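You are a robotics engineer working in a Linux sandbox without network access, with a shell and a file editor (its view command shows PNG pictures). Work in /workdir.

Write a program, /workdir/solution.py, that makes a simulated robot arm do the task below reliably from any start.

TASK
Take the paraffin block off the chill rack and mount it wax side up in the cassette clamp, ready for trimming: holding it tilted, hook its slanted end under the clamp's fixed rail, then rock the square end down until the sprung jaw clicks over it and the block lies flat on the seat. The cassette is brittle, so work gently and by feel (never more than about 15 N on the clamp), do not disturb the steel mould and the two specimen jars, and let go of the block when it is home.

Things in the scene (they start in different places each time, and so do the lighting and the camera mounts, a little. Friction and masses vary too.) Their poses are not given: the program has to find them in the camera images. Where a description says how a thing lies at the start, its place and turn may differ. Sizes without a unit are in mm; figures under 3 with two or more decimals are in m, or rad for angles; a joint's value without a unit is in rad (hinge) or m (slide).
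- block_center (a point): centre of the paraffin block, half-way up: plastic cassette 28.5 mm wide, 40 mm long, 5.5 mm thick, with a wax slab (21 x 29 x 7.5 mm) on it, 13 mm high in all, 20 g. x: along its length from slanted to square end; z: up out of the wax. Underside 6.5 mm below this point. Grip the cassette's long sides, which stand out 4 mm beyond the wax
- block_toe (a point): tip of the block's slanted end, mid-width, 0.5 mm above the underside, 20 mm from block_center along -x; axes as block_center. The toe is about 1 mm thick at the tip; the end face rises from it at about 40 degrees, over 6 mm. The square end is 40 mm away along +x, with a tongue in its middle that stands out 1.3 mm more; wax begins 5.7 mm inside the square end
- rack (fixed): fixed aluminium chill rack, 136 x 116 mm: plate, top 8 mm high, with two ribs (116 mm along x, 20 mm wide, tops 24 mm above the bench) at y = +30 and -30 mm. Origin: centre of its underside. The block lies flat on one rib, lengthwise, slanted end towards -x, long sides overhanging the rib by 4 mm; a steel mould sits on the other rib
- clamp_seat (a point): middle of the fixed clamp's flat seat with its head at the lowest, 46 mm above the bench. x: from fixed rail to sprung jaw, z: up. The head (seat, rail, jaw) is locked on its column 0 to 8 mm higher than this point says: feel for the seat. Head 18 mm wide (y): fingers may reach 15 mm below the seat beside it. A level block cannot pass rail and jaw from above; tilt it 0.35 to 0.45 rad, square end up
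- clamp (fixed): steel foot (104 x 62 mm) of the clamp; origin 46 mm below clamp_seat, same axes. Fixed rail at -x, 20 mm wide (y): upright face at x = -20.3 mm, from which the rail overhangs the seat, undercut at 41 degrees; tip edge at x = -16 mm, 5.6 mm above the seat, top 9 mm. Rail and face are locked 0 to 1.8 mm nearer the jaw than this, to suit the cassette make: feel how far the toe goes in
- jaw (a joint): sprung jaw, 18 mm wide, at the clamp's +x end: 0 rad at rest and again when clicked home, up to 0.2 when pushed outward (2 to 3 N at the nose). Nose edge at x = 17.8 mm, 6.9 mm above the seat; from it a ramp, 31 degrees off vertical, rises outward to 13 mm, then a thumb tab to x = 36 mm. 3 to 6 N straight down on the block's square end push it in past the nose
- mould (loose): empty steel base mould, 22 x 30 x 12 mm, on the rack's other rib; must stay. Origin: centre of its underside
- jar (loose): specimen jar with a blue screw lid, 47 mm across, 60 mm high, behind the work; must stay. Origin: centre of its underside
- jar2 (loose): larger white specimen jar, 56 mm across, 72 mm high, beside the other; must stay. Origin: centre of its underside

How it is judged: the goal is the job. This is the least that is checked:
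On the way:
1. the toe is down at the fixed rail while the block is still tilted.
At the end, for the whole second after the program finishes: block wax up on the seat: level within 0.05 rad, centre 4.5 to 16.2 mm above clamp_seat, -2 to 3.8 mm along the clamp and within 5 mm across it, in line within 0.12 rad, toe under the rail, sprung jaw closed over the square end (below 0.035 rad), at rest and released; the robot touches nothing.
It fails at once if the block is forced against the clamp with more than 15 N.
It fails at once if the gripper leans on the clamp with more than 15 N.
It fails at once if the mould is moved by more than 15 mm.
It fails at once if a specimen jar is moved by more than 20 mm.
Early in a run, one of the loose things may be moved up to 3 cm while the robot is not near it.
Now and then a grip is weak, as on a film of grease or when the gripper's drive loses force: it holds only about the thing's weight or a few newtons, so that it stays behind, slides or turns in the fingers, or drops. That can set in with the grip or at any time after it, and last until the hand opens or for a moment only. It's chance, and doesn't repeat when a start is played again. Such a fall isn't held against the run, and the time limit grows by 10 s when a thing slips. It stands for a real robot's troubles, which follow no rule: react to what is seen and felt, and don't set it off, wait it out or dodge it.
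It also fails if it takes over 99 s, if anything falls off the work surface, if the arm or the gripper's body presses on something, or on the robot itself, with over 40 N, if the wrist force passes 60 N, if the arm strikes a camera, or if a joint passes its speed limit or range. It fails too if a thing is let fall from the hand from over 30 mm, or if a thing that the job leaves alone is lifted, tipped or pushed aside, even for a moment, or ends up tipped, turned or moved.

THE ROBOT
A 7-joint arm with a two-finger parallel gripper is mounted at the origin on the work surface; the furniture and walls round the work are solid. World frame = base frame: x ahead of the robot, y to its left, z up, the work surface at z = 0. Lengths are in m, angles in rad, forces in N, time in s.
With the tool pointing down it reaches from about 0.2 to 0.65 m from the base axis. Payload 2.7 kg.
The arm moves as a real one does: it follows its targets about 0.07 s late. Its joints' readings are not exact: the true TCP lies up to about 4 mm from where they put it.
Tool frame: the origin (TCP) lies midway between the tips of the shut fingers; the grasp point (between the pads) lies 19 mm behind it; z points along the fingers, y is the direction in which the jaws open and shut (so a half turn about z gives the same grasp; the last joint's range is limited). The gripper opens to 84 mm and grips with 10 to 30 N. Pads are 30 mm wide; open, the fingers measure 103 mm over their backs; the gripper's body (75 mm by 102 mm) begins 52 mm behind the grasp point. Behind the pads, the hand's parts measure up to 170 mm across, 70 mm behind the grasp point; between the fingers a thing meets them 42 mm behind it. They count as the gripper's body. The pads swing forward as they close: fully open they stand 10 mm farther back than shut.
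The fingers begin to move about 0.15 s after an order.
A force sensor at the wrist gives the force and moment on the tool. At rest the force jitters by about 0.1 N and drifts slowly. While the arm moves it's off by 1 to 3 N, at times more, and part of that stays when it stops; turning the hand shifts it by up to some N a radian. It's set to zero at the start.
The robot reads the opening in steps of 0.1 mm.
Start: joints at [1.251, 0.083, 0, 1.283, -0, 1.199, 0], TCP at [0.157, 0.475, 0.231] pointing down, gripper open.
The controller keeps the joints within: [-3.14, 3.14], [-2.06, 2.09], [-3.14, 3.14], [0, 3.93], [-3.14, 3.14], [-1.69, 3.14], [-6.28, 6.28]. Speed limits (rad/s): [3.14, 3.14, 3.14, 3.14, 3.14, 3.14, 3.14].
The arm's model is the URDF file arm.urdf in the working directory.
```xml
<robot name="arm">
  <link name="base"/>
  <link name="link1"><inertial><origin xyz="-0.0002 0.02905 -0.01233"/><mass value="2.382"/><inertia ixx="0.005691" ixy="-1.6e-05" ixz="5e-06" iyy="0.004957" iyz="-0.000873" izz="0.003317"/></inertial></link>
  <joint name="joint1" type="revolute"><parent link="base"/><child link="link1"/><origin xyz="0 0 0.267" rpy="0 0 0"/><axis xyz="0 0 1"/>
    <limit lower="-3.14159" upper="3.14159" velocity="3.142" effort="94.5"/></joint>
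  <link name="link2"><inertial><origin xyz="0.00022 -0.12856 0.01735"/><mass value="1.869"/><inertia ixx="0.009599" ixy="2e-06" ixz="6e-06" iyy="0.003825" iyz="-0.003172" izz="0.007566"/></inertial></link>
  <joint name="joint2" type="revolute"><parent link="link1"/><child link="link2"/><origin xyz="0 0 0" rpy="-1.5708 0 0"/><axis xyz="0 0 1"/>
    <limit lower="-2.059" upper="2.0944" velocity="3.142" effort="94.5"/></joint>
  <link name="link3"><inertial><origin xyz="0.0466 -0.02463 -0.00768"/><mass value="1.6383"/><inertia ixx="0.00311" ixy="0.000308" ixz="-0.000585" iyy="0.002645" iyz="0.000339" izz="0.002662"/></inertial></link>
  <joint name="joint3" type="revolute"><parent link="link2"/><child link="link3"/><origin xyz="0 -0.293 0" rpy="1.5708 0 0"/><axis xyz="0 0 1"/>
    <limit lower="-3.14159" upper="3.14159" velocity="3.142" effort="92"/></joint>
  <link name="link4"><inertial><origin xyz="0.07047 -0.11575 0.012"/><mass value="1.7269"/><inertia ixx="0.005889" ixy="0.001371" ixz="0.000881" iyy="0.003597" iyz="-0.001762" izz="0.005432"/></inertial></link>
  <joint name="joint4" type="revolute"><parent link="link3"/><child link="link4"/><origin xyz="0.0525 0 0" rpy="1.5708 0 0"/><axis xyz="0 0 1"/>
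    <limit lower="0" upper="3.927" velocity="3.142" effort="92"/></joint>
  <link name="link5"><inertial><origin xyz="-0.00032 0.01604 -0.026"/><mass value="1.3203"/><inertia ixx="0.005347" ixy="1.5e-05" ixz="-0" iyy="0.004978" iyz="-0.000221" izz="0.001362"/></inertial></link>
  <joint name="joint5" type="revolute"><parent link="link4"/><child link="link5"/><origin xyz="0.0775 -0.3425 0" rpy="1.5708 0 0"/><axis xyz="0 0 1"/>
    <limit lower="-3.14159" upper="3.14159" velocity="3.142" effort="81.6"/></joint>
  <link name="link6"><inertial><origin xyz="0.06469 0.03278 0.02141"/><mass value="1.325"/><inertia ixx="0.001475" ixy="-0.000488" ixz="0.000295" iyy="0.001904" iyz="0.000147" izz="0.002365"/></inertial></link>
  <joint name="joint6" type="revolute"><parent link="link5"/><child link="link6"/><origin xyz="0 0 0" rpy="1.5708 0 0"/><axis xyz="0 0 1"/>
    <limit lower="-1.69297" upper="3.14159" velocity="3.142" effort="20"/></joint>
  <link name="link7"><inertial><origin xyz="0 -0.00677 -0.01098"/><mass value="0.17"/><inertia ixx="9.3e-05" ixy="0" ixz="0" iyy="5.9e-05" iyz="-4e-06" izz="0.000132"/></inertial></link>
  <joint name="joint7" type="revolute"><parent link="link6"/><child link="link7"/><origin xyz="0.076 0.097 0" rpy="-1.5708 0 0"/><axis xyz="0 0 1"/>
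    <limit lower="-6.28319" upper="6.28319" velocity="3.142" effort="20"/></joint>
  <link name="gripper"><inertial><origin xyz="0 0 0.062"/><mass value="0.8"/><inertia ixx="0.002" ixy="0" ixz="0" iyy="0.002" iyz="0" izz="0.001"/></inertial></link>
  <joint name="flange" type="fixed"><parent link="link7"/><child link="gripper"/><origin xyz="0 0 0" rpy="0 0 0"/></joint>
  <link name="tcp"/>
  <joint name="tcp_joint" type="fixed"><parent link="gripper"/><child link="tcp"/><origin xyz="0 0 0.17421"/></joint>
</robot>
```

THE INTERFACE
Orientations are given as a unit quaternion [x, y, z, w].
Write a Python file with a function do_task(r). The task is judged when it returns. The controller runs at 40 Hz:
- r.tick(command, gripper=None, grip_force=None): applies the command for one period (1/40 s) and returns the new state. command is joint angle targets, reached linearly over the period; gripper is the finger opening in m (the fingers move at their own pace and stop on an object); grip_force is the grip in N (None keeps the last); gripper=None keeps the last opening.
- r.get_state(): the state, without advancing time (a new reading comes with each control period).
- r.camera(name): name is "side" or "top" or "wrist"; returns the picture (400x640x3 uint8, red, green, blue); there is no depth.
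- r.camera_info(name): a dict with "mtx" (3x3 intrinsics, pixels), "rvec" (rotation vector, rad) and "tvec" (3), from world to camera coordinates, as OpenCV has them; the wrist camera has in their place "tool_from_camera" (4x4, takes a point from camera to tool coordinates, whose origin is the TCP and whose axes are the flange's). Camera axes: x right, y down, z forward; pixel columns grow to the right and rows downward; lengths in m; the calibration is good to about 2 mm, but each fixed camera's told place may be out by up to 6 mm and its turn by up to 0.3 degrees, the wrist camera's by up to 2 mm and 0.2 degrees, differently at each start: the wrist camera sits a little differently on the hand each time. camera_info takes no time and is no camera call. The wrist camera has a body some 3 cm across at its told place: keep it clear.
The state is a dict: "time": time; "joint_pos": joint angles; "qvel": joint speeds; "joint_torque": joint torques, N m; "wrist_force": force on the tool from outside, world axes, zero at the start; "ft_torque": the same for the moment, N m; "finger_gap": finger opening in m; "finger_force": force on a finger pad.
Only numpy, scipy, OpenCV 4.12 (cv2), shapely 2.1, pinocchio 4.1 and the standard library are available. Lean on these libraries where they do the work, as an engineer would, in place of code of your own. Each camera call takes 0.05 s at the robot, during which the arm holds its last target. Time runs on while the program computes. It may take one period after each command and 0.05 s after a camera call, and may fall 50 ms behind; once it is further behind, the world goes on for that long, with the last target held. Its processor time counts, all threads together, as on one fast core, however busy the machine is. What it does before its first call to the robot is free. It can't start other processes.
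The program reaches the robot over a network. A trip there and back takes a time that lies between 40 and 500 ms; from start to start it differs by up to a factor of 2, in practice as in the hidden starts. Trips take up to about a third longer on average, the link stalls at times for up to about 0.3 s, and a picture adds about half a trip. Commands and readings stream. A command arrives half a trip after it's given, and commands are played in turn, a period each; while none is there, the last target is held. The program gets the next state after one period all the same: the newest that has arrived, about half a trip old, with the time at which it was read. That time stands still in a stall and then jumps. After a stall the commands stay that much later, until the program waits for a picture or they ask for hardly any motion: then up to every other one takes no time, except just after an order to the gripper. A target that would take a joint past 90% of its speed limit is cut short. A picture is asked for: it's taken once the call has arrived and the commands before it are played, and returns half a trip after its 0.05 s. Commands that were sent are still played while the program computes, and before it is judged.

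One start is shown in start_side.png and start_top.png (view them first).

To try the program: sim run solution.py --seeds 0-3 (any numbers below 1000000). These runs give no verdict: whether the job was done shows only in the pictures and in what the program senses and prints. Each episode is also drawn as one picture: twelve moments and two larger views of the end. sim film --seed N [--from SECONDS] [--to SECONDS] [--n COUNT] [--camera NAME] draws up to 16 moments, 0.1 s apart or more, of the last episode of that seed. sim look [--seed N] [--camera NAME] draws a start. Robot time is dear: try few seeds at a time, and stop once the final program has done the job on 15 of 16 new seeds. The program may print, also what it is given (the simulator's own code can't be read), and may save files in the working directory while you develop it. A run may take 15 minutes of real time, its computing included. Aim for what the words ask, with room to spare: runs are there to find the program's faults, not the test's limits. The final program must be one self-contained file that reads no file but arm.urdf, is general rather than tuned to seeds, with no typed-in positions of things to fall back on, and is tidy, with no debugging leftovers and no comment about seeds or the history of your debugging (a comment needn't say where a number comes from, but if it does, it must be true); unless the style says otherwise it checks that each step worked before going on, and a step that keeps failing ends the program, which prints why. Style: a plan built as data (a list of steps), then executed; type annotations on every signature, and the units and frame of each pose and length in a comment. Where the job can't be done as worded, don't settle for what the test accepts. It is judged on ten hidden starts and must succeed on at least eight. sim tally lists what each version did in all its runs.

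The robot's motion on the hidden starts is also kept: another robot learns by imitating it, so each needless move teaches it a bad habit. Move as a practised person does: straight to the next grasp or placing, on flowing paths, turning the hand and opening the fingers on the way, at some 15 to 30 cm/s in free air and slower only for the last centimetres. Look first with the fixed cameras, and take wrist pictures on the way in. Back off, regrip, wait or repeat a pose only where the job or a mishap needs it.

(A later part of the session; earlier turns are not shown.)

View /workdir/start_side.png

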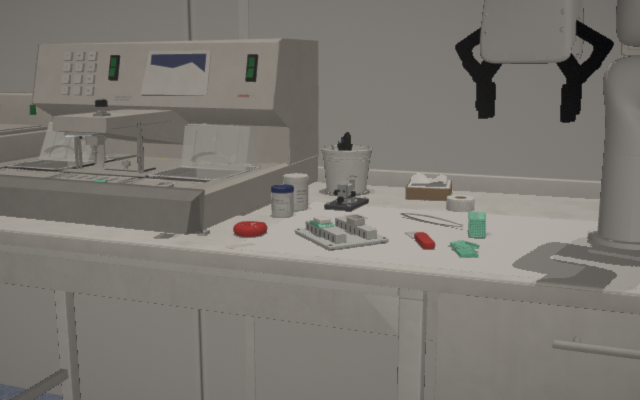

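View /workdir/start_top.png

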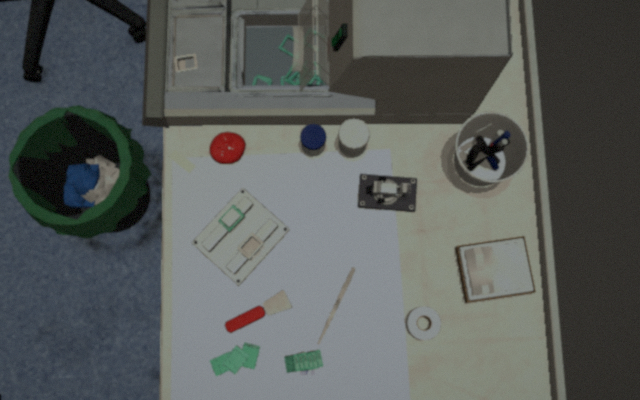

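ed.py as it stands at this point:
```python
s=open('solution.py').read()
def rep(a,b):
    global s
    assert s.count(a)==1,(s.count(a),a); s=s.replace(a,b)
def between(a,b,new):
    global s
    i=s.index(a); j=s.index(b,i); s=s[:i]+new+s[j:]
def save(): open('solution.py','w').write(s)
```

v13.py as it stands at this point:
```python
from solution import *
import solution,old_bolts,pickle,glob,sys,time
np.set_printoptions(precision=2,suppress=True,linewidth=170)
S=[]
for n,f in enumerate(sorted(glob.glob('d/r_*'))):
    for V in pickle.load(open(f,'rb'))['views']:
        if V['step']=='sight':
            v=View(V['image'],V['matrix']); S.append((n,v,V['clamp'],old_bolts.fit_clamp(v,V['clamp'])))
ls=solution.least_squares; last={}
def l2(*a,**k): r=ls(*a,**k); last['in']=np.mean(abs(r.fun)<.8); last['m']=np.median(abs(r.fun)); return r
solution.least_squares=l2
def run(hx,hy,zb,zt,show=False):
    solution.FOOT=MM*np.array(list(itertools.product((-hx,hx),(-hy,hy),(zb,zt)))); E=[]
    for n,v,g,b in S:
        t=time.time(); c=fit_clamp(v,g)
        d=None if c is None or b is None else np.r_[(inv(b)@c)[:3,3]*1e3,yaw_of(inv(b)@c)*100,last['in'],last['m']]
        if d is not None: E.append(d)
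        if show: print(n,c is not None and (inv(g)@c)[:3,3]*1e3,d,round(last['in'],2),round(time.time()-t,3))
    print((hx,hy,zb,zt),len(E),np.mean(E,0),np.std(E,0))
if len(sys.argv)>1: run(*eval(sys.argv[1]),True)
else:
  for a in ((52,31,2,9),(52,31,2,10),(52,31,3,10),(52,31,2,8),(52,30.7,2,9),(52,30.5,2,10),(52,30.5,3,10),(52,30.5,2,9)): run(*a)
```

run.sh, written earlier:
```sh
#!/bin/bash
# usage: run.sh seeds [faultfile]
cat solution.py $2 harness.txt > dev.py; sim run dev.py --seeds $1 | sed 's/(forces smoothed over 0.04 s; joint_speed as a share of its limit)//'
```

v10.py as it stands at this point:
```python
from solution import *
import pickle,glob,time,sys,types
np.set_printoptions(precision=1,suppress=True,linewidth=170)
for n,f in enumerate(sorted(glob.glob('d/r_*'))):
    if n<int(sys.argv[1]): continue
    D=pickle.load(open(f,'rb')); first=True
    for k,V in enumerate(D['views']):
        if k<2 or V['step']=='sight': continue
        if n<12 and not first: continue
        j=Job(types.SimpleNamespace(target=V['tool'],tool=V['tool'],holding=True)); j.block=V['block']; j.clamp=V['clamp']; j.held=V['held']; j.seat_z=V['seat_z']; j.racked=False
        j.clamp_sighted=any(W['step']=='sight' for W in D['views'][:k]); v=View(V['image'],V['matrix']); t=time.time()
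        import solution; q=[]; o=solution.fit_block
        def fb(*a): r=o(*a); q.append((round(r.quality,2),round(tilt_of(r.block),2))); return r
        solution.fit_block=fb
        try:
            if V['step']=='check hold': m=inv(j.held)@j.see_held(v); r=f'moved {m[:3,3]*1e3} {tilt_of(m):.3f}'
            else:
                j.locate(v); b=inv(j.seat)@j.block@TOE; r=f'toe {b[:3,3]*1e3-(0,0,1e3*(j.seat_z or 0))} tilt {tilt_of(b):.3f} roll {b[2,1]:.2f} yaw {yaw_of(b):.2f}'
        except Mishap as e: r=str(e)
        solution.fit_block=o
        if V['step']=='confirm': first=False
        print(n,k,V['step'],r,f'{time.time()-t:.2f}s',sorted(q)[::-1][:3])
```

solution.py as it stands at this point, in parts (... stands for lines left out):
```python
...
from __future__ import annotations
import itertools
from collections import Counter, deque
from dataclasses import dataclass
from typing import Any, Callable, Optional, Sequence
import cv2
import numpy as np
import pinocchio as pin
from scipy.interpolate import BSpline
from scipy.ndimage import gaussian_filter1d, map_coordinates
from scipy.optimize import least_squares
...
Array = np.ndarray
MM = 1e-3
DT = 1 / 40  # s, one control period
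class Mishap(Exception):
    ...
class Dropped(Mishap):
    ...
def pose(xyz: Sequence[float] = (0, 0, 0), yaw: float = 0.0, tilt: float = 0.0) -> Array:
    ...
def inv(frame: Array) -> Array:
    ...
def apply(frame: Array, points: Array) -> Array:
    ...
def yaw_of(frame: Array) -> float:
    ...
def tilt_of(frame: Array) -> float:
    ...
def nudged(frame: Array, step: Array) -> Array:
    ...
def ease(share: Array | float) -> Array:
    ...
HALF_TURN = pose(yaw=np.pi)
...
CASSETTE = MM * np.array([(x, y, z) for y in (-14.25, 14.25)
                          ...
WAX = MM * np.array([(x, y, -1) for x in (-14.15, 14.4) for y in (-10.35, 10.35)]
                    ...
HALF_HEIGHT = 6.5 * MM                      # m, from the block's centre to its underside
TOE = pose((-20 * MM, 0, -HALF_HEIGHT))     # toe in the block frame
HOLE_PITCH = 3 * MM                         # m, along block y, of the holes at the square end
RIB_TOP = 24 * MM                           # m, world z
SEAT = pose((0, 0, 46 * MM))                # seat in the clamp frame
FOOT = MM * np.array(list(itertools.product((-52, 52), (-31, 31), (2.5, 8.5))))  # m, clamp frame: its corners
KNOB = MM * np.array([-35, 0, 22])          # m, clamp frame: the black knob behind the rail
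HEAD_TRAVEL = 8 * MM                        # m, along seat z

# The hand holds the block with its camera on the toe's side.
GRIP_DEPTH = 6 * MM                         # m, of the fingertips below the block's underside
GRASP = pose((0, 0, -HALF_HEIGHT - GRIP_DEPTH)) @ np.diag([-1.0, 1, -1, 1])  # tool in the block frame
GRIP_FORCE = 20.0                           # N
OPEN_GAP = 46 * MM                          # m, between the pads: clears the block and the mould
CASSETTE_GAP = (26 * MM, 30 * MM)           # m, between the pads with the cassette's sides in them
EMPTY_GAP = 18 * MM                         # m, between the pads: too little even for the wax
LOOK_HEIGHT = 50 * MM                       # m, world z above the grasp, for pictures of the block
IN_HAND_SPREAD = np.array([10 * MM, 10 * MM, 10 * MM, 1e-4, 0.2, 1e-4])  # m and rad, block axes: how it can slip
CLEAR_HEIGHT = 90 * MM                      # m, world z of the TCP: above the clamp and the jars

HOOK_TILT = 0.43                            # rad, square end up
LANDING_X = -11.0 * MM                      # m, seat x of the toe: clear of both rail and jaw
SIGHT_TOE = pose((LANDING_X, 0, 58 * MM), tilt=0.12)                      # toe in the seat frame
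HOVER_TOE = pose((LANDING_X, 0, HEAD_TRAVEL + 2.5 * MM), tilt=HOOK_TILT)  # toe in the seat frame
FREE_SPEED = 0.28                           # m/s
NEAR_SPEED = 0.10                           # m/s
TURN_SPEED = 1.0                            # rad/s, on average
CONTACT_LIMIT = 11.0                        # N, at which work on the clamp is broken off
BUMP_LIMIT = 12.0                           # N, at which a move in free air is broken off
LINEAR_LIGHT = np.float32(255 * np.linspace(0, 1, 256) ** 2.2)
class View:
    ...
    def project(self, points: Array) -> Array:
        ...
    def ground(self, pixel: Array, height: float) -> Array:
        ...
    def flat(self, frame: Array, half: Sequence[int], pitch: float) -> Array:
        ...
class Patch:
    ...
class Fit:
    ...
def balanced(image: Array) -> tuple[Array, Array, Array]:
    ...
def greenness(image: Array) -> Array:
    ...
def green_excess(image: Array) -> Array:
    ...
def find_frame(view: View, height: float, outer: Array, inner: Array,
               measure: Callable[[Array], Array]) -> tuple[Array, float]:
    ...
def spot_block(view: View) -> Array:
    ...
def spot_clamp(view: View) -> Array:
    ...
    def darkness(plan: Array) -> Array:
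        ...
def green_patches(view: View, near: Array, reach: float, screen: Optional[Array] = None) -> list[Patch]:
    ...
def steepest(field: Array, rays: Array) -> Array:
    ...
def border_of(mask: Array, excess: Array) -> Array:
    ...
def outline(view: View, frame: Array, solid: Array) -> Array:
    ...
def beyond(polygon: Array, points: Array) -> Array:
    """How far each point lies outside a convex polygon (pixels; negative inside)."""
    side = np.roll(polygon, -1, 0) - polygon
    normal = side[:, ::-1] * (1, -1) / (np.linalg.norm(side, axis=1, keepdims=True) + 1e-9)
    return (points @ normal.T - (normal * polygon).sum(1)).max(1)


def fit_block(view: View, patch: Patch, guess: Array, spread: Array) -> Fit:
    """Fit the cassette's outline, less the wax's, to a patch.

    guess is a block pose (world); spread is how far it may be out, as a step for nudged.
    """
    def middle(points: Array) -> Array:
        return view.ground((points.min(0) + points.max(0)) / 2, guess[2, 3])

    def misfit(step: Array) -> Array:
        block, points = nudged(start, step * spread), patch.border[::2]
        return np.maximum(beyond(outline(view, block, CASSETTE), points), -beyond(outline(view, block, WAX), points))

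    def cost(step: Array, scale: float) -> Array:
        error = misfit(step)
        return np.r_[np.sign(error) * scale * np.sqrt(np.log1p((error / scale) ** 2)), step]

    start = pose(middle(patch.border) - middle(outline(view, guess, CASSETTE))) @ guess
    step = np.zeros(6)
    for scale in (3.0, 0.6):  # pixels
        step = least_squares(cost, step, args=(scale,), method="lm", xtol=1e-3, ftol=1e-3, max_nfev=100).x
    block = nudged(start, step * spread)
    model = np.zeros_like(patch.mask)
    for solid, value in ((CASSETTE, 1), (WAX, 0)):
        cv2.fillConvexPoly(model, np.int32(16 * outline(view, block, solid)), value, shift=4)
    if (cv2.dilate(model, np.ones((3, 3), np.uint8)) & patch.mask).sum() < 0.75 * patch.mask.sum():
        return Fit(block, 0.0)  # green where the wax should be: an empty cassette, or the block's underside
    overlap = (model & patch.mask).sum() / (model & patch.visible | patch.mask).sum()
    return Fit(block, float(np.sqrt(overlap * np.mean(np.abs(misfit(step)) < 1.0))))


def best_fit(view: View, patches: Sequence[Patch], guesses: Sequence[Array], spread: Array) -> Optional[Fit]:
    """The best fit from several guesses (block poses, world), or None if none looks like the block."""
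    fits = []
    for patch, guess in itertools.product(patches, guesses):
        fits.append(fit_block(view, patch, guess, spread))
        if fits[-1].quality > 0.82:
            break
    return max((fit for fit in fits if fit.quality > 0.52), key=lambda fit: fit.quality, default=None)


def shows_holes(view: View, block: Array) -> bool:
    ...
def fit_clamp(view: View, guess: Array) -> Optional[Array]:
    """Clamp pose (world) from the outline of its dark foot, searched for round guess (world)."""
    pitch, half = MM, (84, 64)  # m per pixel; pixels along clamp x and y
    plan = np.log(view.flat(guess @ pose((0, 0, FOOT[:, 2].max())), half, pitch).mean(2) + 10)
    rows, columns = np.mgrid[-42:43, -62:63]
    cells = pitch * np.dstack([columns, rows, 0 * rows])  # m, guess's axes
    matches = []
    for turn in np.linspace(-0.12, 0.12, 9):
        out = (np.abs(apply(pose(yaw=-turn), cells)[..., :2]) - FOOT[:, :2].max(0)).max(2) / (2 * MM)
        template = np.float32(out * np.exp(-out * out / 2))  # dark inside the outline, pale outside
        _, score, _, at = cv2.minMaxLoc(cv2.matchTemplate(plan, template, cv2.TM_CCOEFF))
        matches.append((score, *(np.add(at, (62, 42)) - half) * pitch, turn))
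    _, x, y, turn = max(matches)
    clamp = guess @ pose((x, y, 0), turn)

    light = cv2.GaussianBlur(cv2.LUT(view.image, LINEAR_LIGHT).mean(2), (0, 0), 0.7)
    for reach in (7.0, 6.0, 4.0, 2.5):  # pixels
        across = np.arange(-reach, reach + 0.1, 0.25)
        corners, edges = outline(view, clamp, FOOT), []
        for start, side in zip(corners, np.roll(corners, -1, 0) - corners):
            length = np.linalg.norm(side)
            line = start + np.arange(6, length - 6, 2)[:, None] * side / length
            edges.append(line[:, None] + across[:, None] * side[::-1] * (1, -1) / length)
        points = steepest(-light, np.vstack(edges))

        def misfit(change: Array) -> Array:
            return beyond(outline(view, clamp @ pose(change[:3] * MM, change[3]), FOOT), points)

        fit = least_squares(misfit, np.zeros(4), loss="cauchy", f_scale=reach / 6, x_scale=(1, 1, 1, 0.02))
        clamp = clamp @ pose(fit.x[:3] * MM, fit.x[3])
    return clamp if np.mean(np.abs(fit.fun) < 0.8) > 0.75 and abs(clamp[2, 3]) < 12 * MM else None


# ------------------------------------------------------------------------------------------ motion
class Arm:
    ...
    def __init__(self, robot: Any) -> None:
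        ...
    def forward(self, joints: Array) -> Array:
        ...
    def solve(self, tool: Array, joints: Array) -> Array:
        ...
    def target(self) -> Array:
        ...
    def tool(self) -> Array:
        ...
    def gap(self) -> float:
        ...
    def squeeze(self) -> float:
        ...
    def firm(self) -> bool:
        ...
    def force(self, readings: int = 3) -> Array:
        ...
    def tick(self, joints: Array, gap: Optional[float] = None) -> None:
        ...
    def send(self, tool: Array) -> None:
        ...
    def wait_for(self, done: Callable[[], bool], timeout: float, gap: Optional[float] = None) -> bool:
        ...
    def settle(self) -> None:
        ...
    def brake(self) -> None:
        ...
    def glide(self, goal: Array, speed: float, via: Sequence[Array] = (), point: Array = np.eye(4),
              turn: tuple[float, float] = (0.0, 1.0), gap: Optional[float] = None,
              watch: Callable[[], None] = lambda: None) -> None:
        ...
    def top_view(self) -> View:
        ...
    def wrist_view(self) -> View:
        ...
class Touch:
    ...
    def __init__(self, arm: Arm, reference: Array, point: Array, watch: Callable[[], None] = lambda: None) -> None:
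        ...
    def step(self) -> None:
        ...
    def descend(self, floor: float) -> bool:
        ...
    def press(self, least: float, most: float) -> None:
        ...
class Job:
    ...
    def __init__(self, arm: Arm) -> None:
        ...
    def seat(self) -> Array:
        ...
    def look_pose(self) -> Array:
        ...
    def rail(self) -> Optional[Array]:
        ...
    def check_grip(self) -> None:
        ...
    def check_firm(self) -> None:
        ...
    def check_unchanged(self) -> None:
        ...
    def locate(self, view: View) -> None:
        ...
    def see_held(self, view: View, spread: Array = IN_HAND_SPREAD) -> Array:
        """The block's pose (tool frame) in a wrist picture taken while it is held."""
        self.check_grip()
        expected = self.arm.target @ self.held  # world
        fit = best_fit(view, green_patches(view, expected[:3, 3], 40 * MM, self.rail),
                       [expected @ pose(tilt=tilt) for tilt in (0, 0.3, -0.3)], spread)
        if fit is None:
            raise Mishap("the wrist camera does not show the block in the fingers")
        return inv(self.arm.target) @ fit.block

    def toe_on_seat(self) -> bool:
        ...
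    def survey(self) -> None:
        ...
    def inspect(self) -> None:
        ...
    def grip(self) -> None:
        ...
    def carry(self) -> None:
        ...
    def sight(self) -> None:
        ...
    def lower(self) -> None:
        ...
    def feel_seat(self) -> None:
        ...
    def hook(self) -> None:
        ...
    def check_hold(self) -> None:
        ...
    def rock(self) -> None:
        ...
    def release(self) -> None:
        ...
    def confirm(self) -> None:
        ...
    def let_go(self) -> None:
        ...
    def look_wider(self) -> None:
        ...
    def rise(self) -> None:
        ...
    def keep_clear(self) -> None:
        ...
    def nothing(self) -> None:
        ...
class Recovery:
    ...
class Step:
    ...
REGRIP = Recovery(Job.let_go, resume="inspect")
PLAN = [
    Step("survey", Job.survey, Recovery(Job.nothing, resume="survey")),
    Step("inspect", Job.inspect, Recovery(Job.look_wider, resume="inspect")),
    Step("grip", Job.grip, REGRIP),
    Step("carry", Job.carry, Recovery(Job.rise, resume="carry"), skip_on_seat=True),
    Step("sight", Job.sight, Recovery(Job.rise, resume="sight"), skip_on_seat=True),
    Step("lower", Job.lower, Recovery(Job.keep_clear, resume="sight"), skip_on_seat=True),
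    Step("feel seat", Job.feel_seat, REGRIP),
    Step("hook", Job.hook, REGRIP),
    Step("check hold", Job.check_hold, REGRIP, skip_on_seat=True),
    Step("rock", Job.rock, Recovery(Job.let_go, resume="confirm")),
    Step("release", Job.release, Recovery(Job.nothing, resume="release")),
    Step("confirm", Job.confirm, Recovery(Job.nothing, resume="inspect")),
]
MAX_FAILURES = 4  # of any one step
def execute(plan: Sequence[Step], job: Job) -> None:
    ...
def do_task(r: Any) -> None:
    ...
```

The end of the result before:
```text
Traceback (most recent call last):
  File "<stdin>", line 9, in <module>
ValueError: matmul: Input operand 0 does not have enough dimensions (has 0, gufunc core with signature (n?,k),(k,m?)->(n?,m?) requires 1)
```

```bash
cd /workdir; cat > v14.py <<'E'
from solution import *
import solution,pickle,glob,time
ls=solution.least_squares; last={}
def l2(*a,**k): r=ls(*a,**k); last['in']=np.mean(abs(r.fun)<.8); return r
solution.least_squares=l2
rng=np.random.default_rng(0); E=[];bad=0;I=[]
for n,f in enumerate(sorted(glob.glob('d/r_*'))):
    for V in pickle.load(open(f,'rb'))['views']:
        if V['step']=='sight':
            v=View(V['image'],V['matrix']); t=time.time(); c=fit_clamp(v,V['clamp']); t=time.time()-t; I.append(round(float(last['in']),2))
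            if c is None: print(n,'none',last); continue
            for k in range(int(__import__('sys').argv[1])):
                d=fit_clamp(v,c@pose((*rng.uniform(-.018,.018,2),rng.uniform(-.006,.006)),rng.uniform(-.1,.1)))
                if d is None: bad+=1
                else: E.append(np.abs((inv(c)@d)[:3,3])*1e3)
print(I); print(bad,len(E),np.max(E,0),np.sort(np.max(E,1))[-5:],t)
E
python3 v14.py 6
```

```text
9 none {'in': np.float64(0.704225352112676)}
[0.97, 0.93, 0.95, 0.96, 0.95, 0.99, 0.96, 0.89, 0.97, 0.7, 0.94, 0.97, 0.96, 0.99, 0.95, 0.99, 0.91, 0.87, 0.96, 0.96, 0.98, 0.95, 0.97]
0 132 [1.96309788e-05 4.53114324e-06 2.35621042e-05] [2.04155594e-05 2.15041490e-05 2.20946175e-05 2.32091655e-05
 2.35621042e-05] 0.06166887283325195
```

```bash
cd /workdir; python3 - <<'E'
from ed import *
rep('''    for reach in (7.0, 6.0, 4.0, 2.5):  # pixels
''','''    ratio = np.log(light + 1)  # in which the foot's edge stands out more than a shadow's
    for field, reach in ((ratio, 7.0), (ratio, 4.0), (light, 2.0)):  # pixels
''')
rep("steepest(-light,","steepest(-field,")
rep("f_scale=reach / 6","f_scale=reach / 5")
save()
E
python3 v14.py 14; python3 - <<'E'
from solution import *
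import pickle,glob
ims=[]
for n in (9,16,7):
    V=[V for V in pickle.load(open(sorted(glob.glob('d/r_*'))[n],'rb'))['views'] if V['step']=='sight'][0]
    v=View(V['image'],V['matrix']); c=fit_clamp(v,V['clamp']); K=4
    im=cv2.resize(v.image[40:230,260:410,::-1],None,fx=K,fy=K,interpolation=cv2.INTER_CUBIC)
    if c is not None: cv2.polylines(im,[np.int32((outline(v,c,FOOT)-(260,40)+.5)*K)],True,(0,0,255),1)
    ims.append(im)
cv2.imwrite('m.png',np.hstack(ims))
E
```

View /workdir/m.png

```text
[0.97, 0.99, 0.99, 0.97, 0.99, 0.99, 0.99, 0.97, 1.0, 0.94, 0.96, 0.97, 0.96, 1.0, 0.95, 0.99, 0.96, 0.99, 0.99, 0.99, 0.99, 0.97, 0.99]
0 322 [0.00164135 0.00065361 0.01035559] [0.00766721 0.00784655 0.00867737 0.00905543 0.01035559] 0.06985354423522949
```

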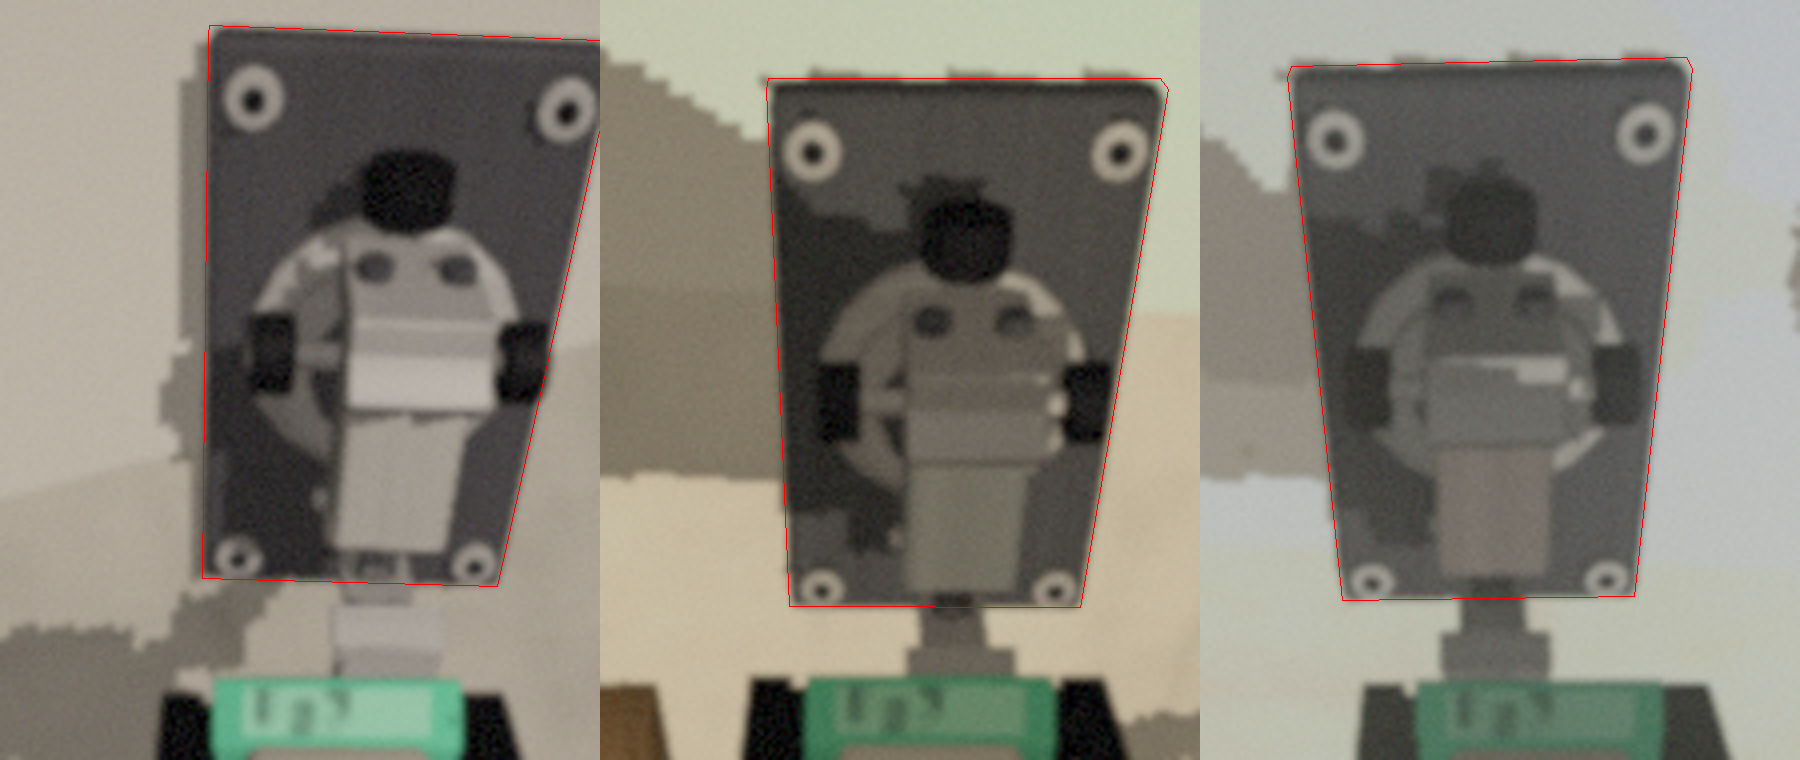

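```bash
cd /workdir; python3 - <<'E'
from ed import *
rep('''    plan = np.log(view.flat(guess @ pose((0, 0, FOOT[:, 2].max())), half, pitch).mean(2) + 10)
''','''    plan = view.flat(guess @ pose((0, 0, FOOT[:, 2].max())), half, pitch).mean(2)
    shade = 0.62 * float(np.percentile(plan, 95))  # all that is paler counts alike, so shadows leave no edges
    plan = np.log(np.minimum(plan, shade) + 10)
''')
rep('''    ratio = np.log(light + 1)  # in which the foot's edge stands out more than a shadow's
    for field, reach in ((ratio, 7.0), (ratio, 4.0), (light, 2.0)):  # pixels
''','''    capped = np.log(np.minimum(cv2.GaussianBlur(view.image.mean(2), (0, 0), 0.7), shade) + 10)
    for field, reach in ((capped, 7.0), (capped, 4.0), (light, 2.5), (light, 2.0)):  # pixels
''')
save()
E
python3 v14.py 8; sed -i 's/holding=True/gap=.028/' v10.py; python3 v13.py 52,31,2.5,8.5 | tail -1
t(){ (cat fault.txt; echo "FAULT=make_fault($2)") > f.txt; echo "== $2"; ./run.sh $1 f.txt | grep -v drawn; }
t 18 "'lower',0.6,0.0295,0.5"; t 20 "'rock',1.0,0.0292"; t 21 "'carry',1.2,0.0295,0.4"; t 22 "'lower',0.0,0.0295,0.4"
```

```text
[0.97, 0.94, 0.97, 0.97, 0.97, 0.99, 0.96, 0.93, 0.97, 0.89, 0.94, 0.99, 0.97, 1.0, 0.97, 0.99, 0.94, 0.87, 0.96, 0.97, 0.99, 0.95, 0.98]
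0 184 [0.00100183 0.00072918 0.0034335 ] [0.00256472 0.00260762 0.00316026 0.0032302  0.0034335 ] 0.08920741081237793
(52, 31, 2.5, 8.5) 19 [ 0.17 -0.01  0.17  0.03  0.96  0.11] [0.18 0.08 0.24 0.07 0.03 0.03]
== 'lower',0.6,0.0295,0.5
seed 18: ran (18.89 s, 0.12 s of it while the program computed)
  peaks : {'wrist_N': 7.46, 'joint_speed': 0.42}
  printed:
    0.0 survey  | 3.1 inspect [518.35 138.3   33.33] yaw -0.98 tilt -0.00 on_seat False
    4.5 grip  | 6.2 carry  | 6.5 sight clamp [ 442.6  -132.97    4.02] -1.18 held [ 1.62 -0.04 -1.31] -0.000
    [FAULT lower+0.6] 7.7 s, lower: the grip changed from 21 to 0 N
    9.0 sight clamp [ 442.6  -132.97    4.02] -1.18 held [ -2.5   -0.04 -10.29] -0.080
    9.8 lower  | 11.9 feel seat [-10.94   0.02   5.02] | 12.9 hook [-14.63   0.02   5.2 ] | 13.3 check hold [ 0.48  0.14 -0.57] -0.003 | 15.8 rock [-16.68  -0.13   4.99]
    17.1 release  | 17.5 confirm [ 2.32 -0.68  0.73] tilt -0.016 yaw -0.004
    The block is mounted.
    /workdir/d/r_1799223415.378.pkl
1 run
== 'rock',1.0,0.0292
seed 20: ran (26.38 s, 0.14 s of it while the program computed)
  peaks : {'wrist_N': 7.02, 'joint_speed': 0.6}
  printed:
    0.0 survey  | 3.0 inspect [417.63 168.94  32.31] yaw -1.10 tilt 0.00 on_seat False
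    4.4 grip  | 6.3 carry  | 6.8 sight clamp [ 530.65 -153.54    3.15] -1.35 held [ 1.49 -0.18 -1.81] 0.000
    8.2 lower  | 12.3 feel seat [-10.97   0.01  -0.29] | 13.7 hook [-15.62  -0.06  -0.13] | 14.2 check hold [-0.01 -0.01  0.08] 0.010 | [FAULT rock+1.0] 15.6 s, rock: the grip is not firm: 0 N at 28.6 mm
    17.4 s, confirm: the block is not home: tilted 0.29 rad, 6.6 mm high
    18.7 inspect [ 529.66 -152.29   62.3 ] yaw -1.35 tilt 0.28 on_seat True
    20.2 grip  | 20.7 feel seat [-18.86   0.13   1.36] | 21.1 hook [-19.18   0.19   1.47] | 23.0 rock [-19.38  -0.04   1.73]
    24.3 release  | 25.0 confirm [ 0.65 -0.54  0.82] tilt -0.022 yaw -0.003
    The block is mounted.
    /workdir/d/r_1799223482.971.pkl
1 run
== 'carry',1.2,0.0295,0.4
seed 21: ran (20.02 s, 0.86 s of it while the program computed)
  peaks : {'wrist_N': 5.65, 'joint_speed': 0.47}
  printed:
    0.0 survey  | 2.8 inspect [491.69 205.65  32.92] yaw -0.85 tilt -0.00 on_seat False
    4.2 grip  | [FAULT carry+1.2] 6.0 carry  | 6.5 s, sight: the block slipped out of the fingers
    7.8 s, inspect: the wrist camera does not show the block lying wax up
    9.4 inspect [490.22 -47.13  10.88] yaw -1.60 tilt 0.63 on_seat False
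    14.3 grip  | 15.4 carry  | 15.9 s, sight: the wrist camera does not show the block in the fingers
    17.2 s, sight: the wrist camera does not show the block in the fingers
    18.5 s, sight: the wrist camera does not show the block in the fingers
    Stopped: 'sight' keeps failing: the wrist camera does not show the block in the fingers
    /workdir/d/r_1799223528.080.pkl
1 run
== 'lower',0.0,0.0295,0.4
seed 22: ran (24.58 s, 0.07 s of it while the program computed)
  peaks : {'wrist_N': 6.29, 'joint_speed': 0.65}
  printed:
    0.0 survey  | 2.9 inspect [510.11 149.27  32.29] yaw -0.97 tilt 0.00 on_seat False
    4.3 grip  | 5.7 carry  | 6.3 sight clamp [528.51 -64.03   1.95] -1.30 held [ 2.7  -0.07 -5.61] 0.000
    [FAULT lower+0.0] 6.9 s, lower: the grip changed from 29 to 18 N
    7.2 s, sight: the wrist camera does not show the block in the fingers
    8.6 s, sight: the block slipped out of the fingers
    9.9 inspect [525.43 -68.87  64.89] yaw -1.36 tilt 0.42 on_seat False
    11.6 grip  | 12.4 carry  | 12.8 sight clamp [528.51 -64.03   1.95] -1.30 held [ 1.61 -0.24 -2.4 ] -0.054
    14.2 lower  | 17.2 feel seat [-10.97   0.02   2.29] | 18.4 hook [-14.65  -0.07   2.49] | 18.8 check hold [-0.4   0.02  0.53] 0.004 | 21.3 rock [-16.9   -0.06   1.89]
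    22.7 release  | 23.2 confirm [ 2.11 -0.49 -0.03] tilt -0.022 yaw -0.002
    The block is mounted.
    /workdir/d/r_1799223599.491.pkl
1 run
```

```bash
cd /workdir; cat > v15.py <<'E'
from solution import *
import solution,pickle,glob,types
np.set_printoptions(precision=2,suppress=True,linewidth=170)
fs=sorted(glob.glob('d/r_*')); O=[]; ims=[]
for n,f in enumerate(fs):
    D=pickle.load(open(f,'rb')); Vs=D['views']
    if Vs[2]['step']!='sight': continue
    def J(V):
        j=Job(types.SimpleNamespace(target=V['tool'],tool=V['tool'],gap=.028)); j.block=V['block']; j.held=V['held']; return j,View(V['image'],V['matrix'])
    j,v=J(Vs[1]); j.locate(v); B=j.block
    i=[i for i,s in D['marks'] if s=='carry'][0]; M=pin.buildModelFromUrdf('arm.urdf'); Dd=M.createData(); pin.framesForwardKinematics(M,Dd,D['log'][i-1][0]); T=Dd.oMf[M.getFrameId('tcp')].homogeneous
    j,v=J(Vs[2]); j.held=inv(T)@B; h=j.see_held(v,IN_HAND_SPREAD*(1,1,1,1,1e-3,1)); C=fit_clamp(v,Vs[2]['clamp'])
    d=(inv(j.held)@h)[:3,3]*1e3; print(n,d,'rack dz',round(B[2,3]*1e3-30.5,1),'clamp',round(C[2,3]*1e3,1)); O.append(np.r_[d,B[2,3]*1e3-30.5-C[2,3]*1e3])
    if n in (19,20,18):
        b=v.project(apply(Vs[2]['tool']@h,np.zeros(3))).astype(int); x0,y0=b-42; K=7; p=green_patches(v,(Vs[2]['tool']@h)[:3,3],.05)[0]
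        im=cv2.resize(cv2.convertScaleAbs(v.image[y0:y0+84,x0:x0+84,::-1],alpha=1.4),None,fx=K,fy=K,interpolation=cv2.INTER_CUBIC); ff=lambda q:np.int32((q-(x0,y0)+.5)*K)
        for s in (CASSETTE,WAX): cv2.polylines(im,[ff(outline(v,Vs[2]['tool']@h,s))],True,(0,0,255),1)
        for q in ff(p.border): cv2.circle(im,tuple(map(int,q)),1,(255,0,0),-1)
        ims.append(im)
print(np.median(O,0),np.std(O,0))
Vs=pickle.load(open(fs[21],'rb'))['views']
b=[cv2.resize(V['image'][20:320,180:480,::-1],(588,588),interpolation=cv2.INTER_CUBIC) for V in Vs[3:6]]
cv2.imwrite('m.png',np.vstack([np.hstack(ims),np.hstack(b)]))
E
python3 v15.py
```

View /workdir/m.png

```text
0 [ 1.53  0.36 -1.78] rack dz 2.5 clamp 3.2
1 [ 2.2  -1.58 -2.52] rack dz 2.8 clamp 3.0
2 [ 1.73 -0.1  -1.63] rack dz 2.4 clamp 2.6
3 [ 1.94 -0.15 -1.67] rack dz 2.5 clamp 2.9
4 [ 1.89 -0.88 -1.87] rack dz 2.2 clamp 3.0
5 [ 1.25  0.33 -1.44] rack dz 2.9 clamp 3.8
7 [ 2.58  0.6  -2.61] rack dz 2.4 clamp 3.1
8 [ 1.44 -1.68 -1.34] rack dz 1.2 clamp 1.8
9 [ 0.84 -0.08 -0.49] rack dz 1.0 clamp 2.8
10 [ 1.21 -1.05 -1.41] rack dz 2.0 clamp 2.9
11 [ 1.51 -0.48 -1.28] rack dz 2.7 clamp 2.8
12 [ 2.18  0.75 -2.35] rack dz 2.7 clamp 3.2
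13 [ 2.43  0.22 -2.53] rack dz 2.3 clamp 2.9
14 [ 1.74 -2.04 -2.21] rack dz 2.5 clamp 3.4
16 [-0.02 -0.89  0.1 ] rack dz 1.8 clamp 3.1
17 [ 1.57 -0.02 -1.63] rack dz 3.0 clamp 4.0
18 [ 0.32 -1.37 -1.  ] rack dz 1.3 clamp 2.3
19 [ 1.62 -0.04 -1.31] rack dz 2.8 clamp 4.0
20 [ 1.49 -0.18 -1.81] rack dz 1.8 clamp 3.1
Traceback (most recent call last):
  File "/workdir/v15.py", line 12, in <module>
    j,v=J(Vs[2]); j.held=inv(T)@B; h=j.see_held(v,IN_HAND_SPREAD*(1,1,1,1,1e-3,1)); C=fit_clamp(v,Vs[2]['clamp'])
                                     ~~~~~~~~~~^^^^^^^^^^^^^^^^^^^^^^^^^^^^^^^^^^^
  File "/workdir/solution.py", line 671, in see_held
    raise Mishap("the wrist camera does not show the block in the fingers")
solution.Mishap: the wrist camera does not show the block in the fingers
```

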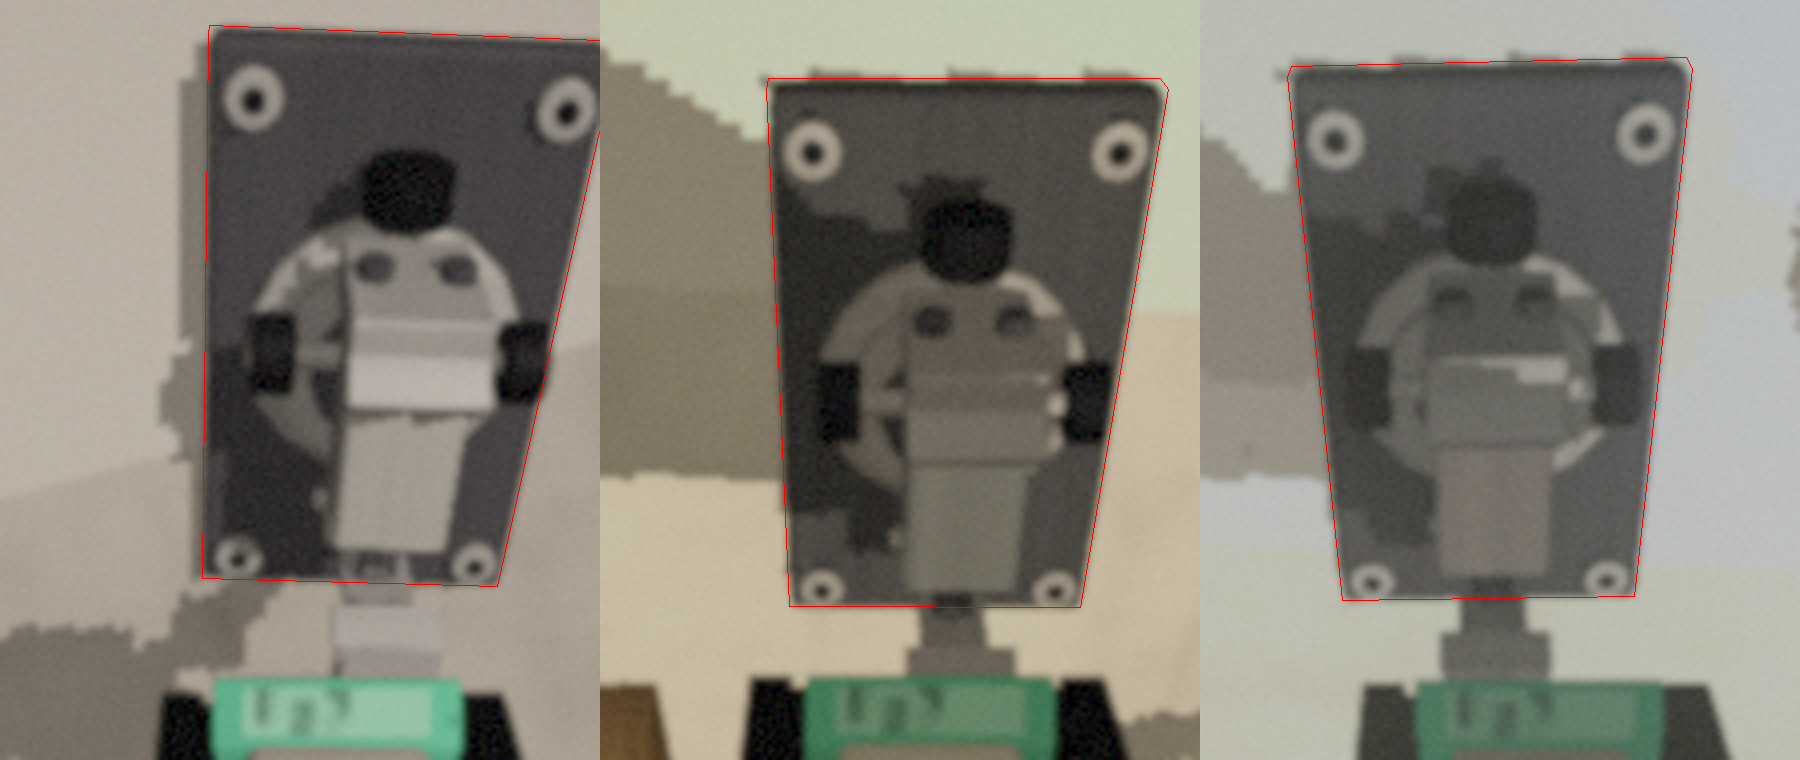

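```bash
cd /workdir; python3 - <<'E'
from ed import *
rep('''def fit_block(view: View, patch: Patch, guess: Array, spread: Array) -> Fit:''','''def fit_block(view: View, patch: Patch, guess: Array, spread: Array, width: float) -> Fit:''')
rep('''as a step for nudged.
    """
''','''as a step for nudged;
    width (m) is as much of the cassette's width as can be seen.
    """
    cassette = np.clip(CASSETTE, (-1, -width / 2, -1), (1, width / 2, 1))

''')
rep("beyond(outline(view, block, CASSETTE), points)","beyond(outline(view, block, cassette), points)")
rep("middle(outline(view, guess, CASSETTE))","middle(outline(view, guess, cassette))")
rep("((CASSETTE, 1), (WAX, 0))","((cassette, 1), (WAX, 0))")
rep('''guesses: Sequence[Array], spread: Array) -> Optional[Fit]:''','''guesses: Sequence[Array], spread: Array,
             width: float = np.inf) -> Optional[Fit]:''')
rep("fit_block(view, patch, guess, spread))","fit_block(view, patch, guess, spread, width))")
rep("for tilt in (0, 0.3, -0.3)], spread)","for tilt in (0, 0.3, -0.3)], spread,\n                       width=max(self.arm.gap, CASSETTE_GAP[0]) + PAD_GIVE)")
rep("EMPTY_GAP = 18","PAD_GIVE = 0.1 * MM                         # m, by which a held cassette looks wider than the gap\nEMPTY_GAP = 18")
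save()
s=open('v15.py').read()
s=s.replace("if Vs[2]['step']!='sight': continue","if Vs[2]['step']!='sight' or n>=21: continue\n    gap=D['log'][[i for i,s in D['marks'] if s=='sight'][0]][1]['finger_gap']").replace("gap=.028","gap=gap")
open('v15.py','w').write(s)
E
python3 v15.py
```

View /workdir/m.png

```text
0 [0.1  0.2  0.04] rack dz 2.5 clamp 3.2
1 [ 1.16 -1.69 -1.21] rack dz 2.8 clamp 3.0
2 [ 0.39 -0.24  0.09] rack dz 2.4 clamp 2.6
3 [ 0.69 -0.29 -0.1 ] rack dz 2.5 clamp 2.9
4 [ 0.42 -1.03 -0.03] rack dz 2.2 clamp 3.0
5 [-0.35  0.15  0.61] rack dz 2.9 clamp 3.8
7 [ 1.23  0.42 -0.9 ] rack dz 2.4 clamp 3.1
8 [-0.01 -1.82  0.5 ] rack dz 1.2 clamp 1.8
9 [-0.6  -0.25  1.37] rack dz 1.0 clamp 2.8
10 [-0.14 -1.2   0.32] rack dz 2.0 clamp 2.9
11 [ 0.08 -0.65  0.56] rack dz 2.7 clamp 2.8
12 [ 0.9   0.58 -0.74] rack dz 2.7 clamp 3.2
13 [ 1.07  0.06 -0.81] rack dz 2.3 clamp 2.9
14 [ 0.3  -2.19 -0.34] rack dz 2.5 clamp 3.4
16 [-1.91 -1.13  2.57] rack dz 1.8 clamp 3.1
17 [ 0.1  -0.19  0.25] rack dz 3.0 clamp 4.0
18 [-1.08 -1.52  0.81] rack dz 1.3 clamp 2.3
19 [ 0.08 -0.23  0.65] rack dz 2.8 clamp 4.0
20 [ 0.15 -0.35 -0.11] rack dz 1.8 clamp 3.1
[ 0.1  -0.29  0.09 -0.86] [0.75 0.78 0.85 0.43]
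```

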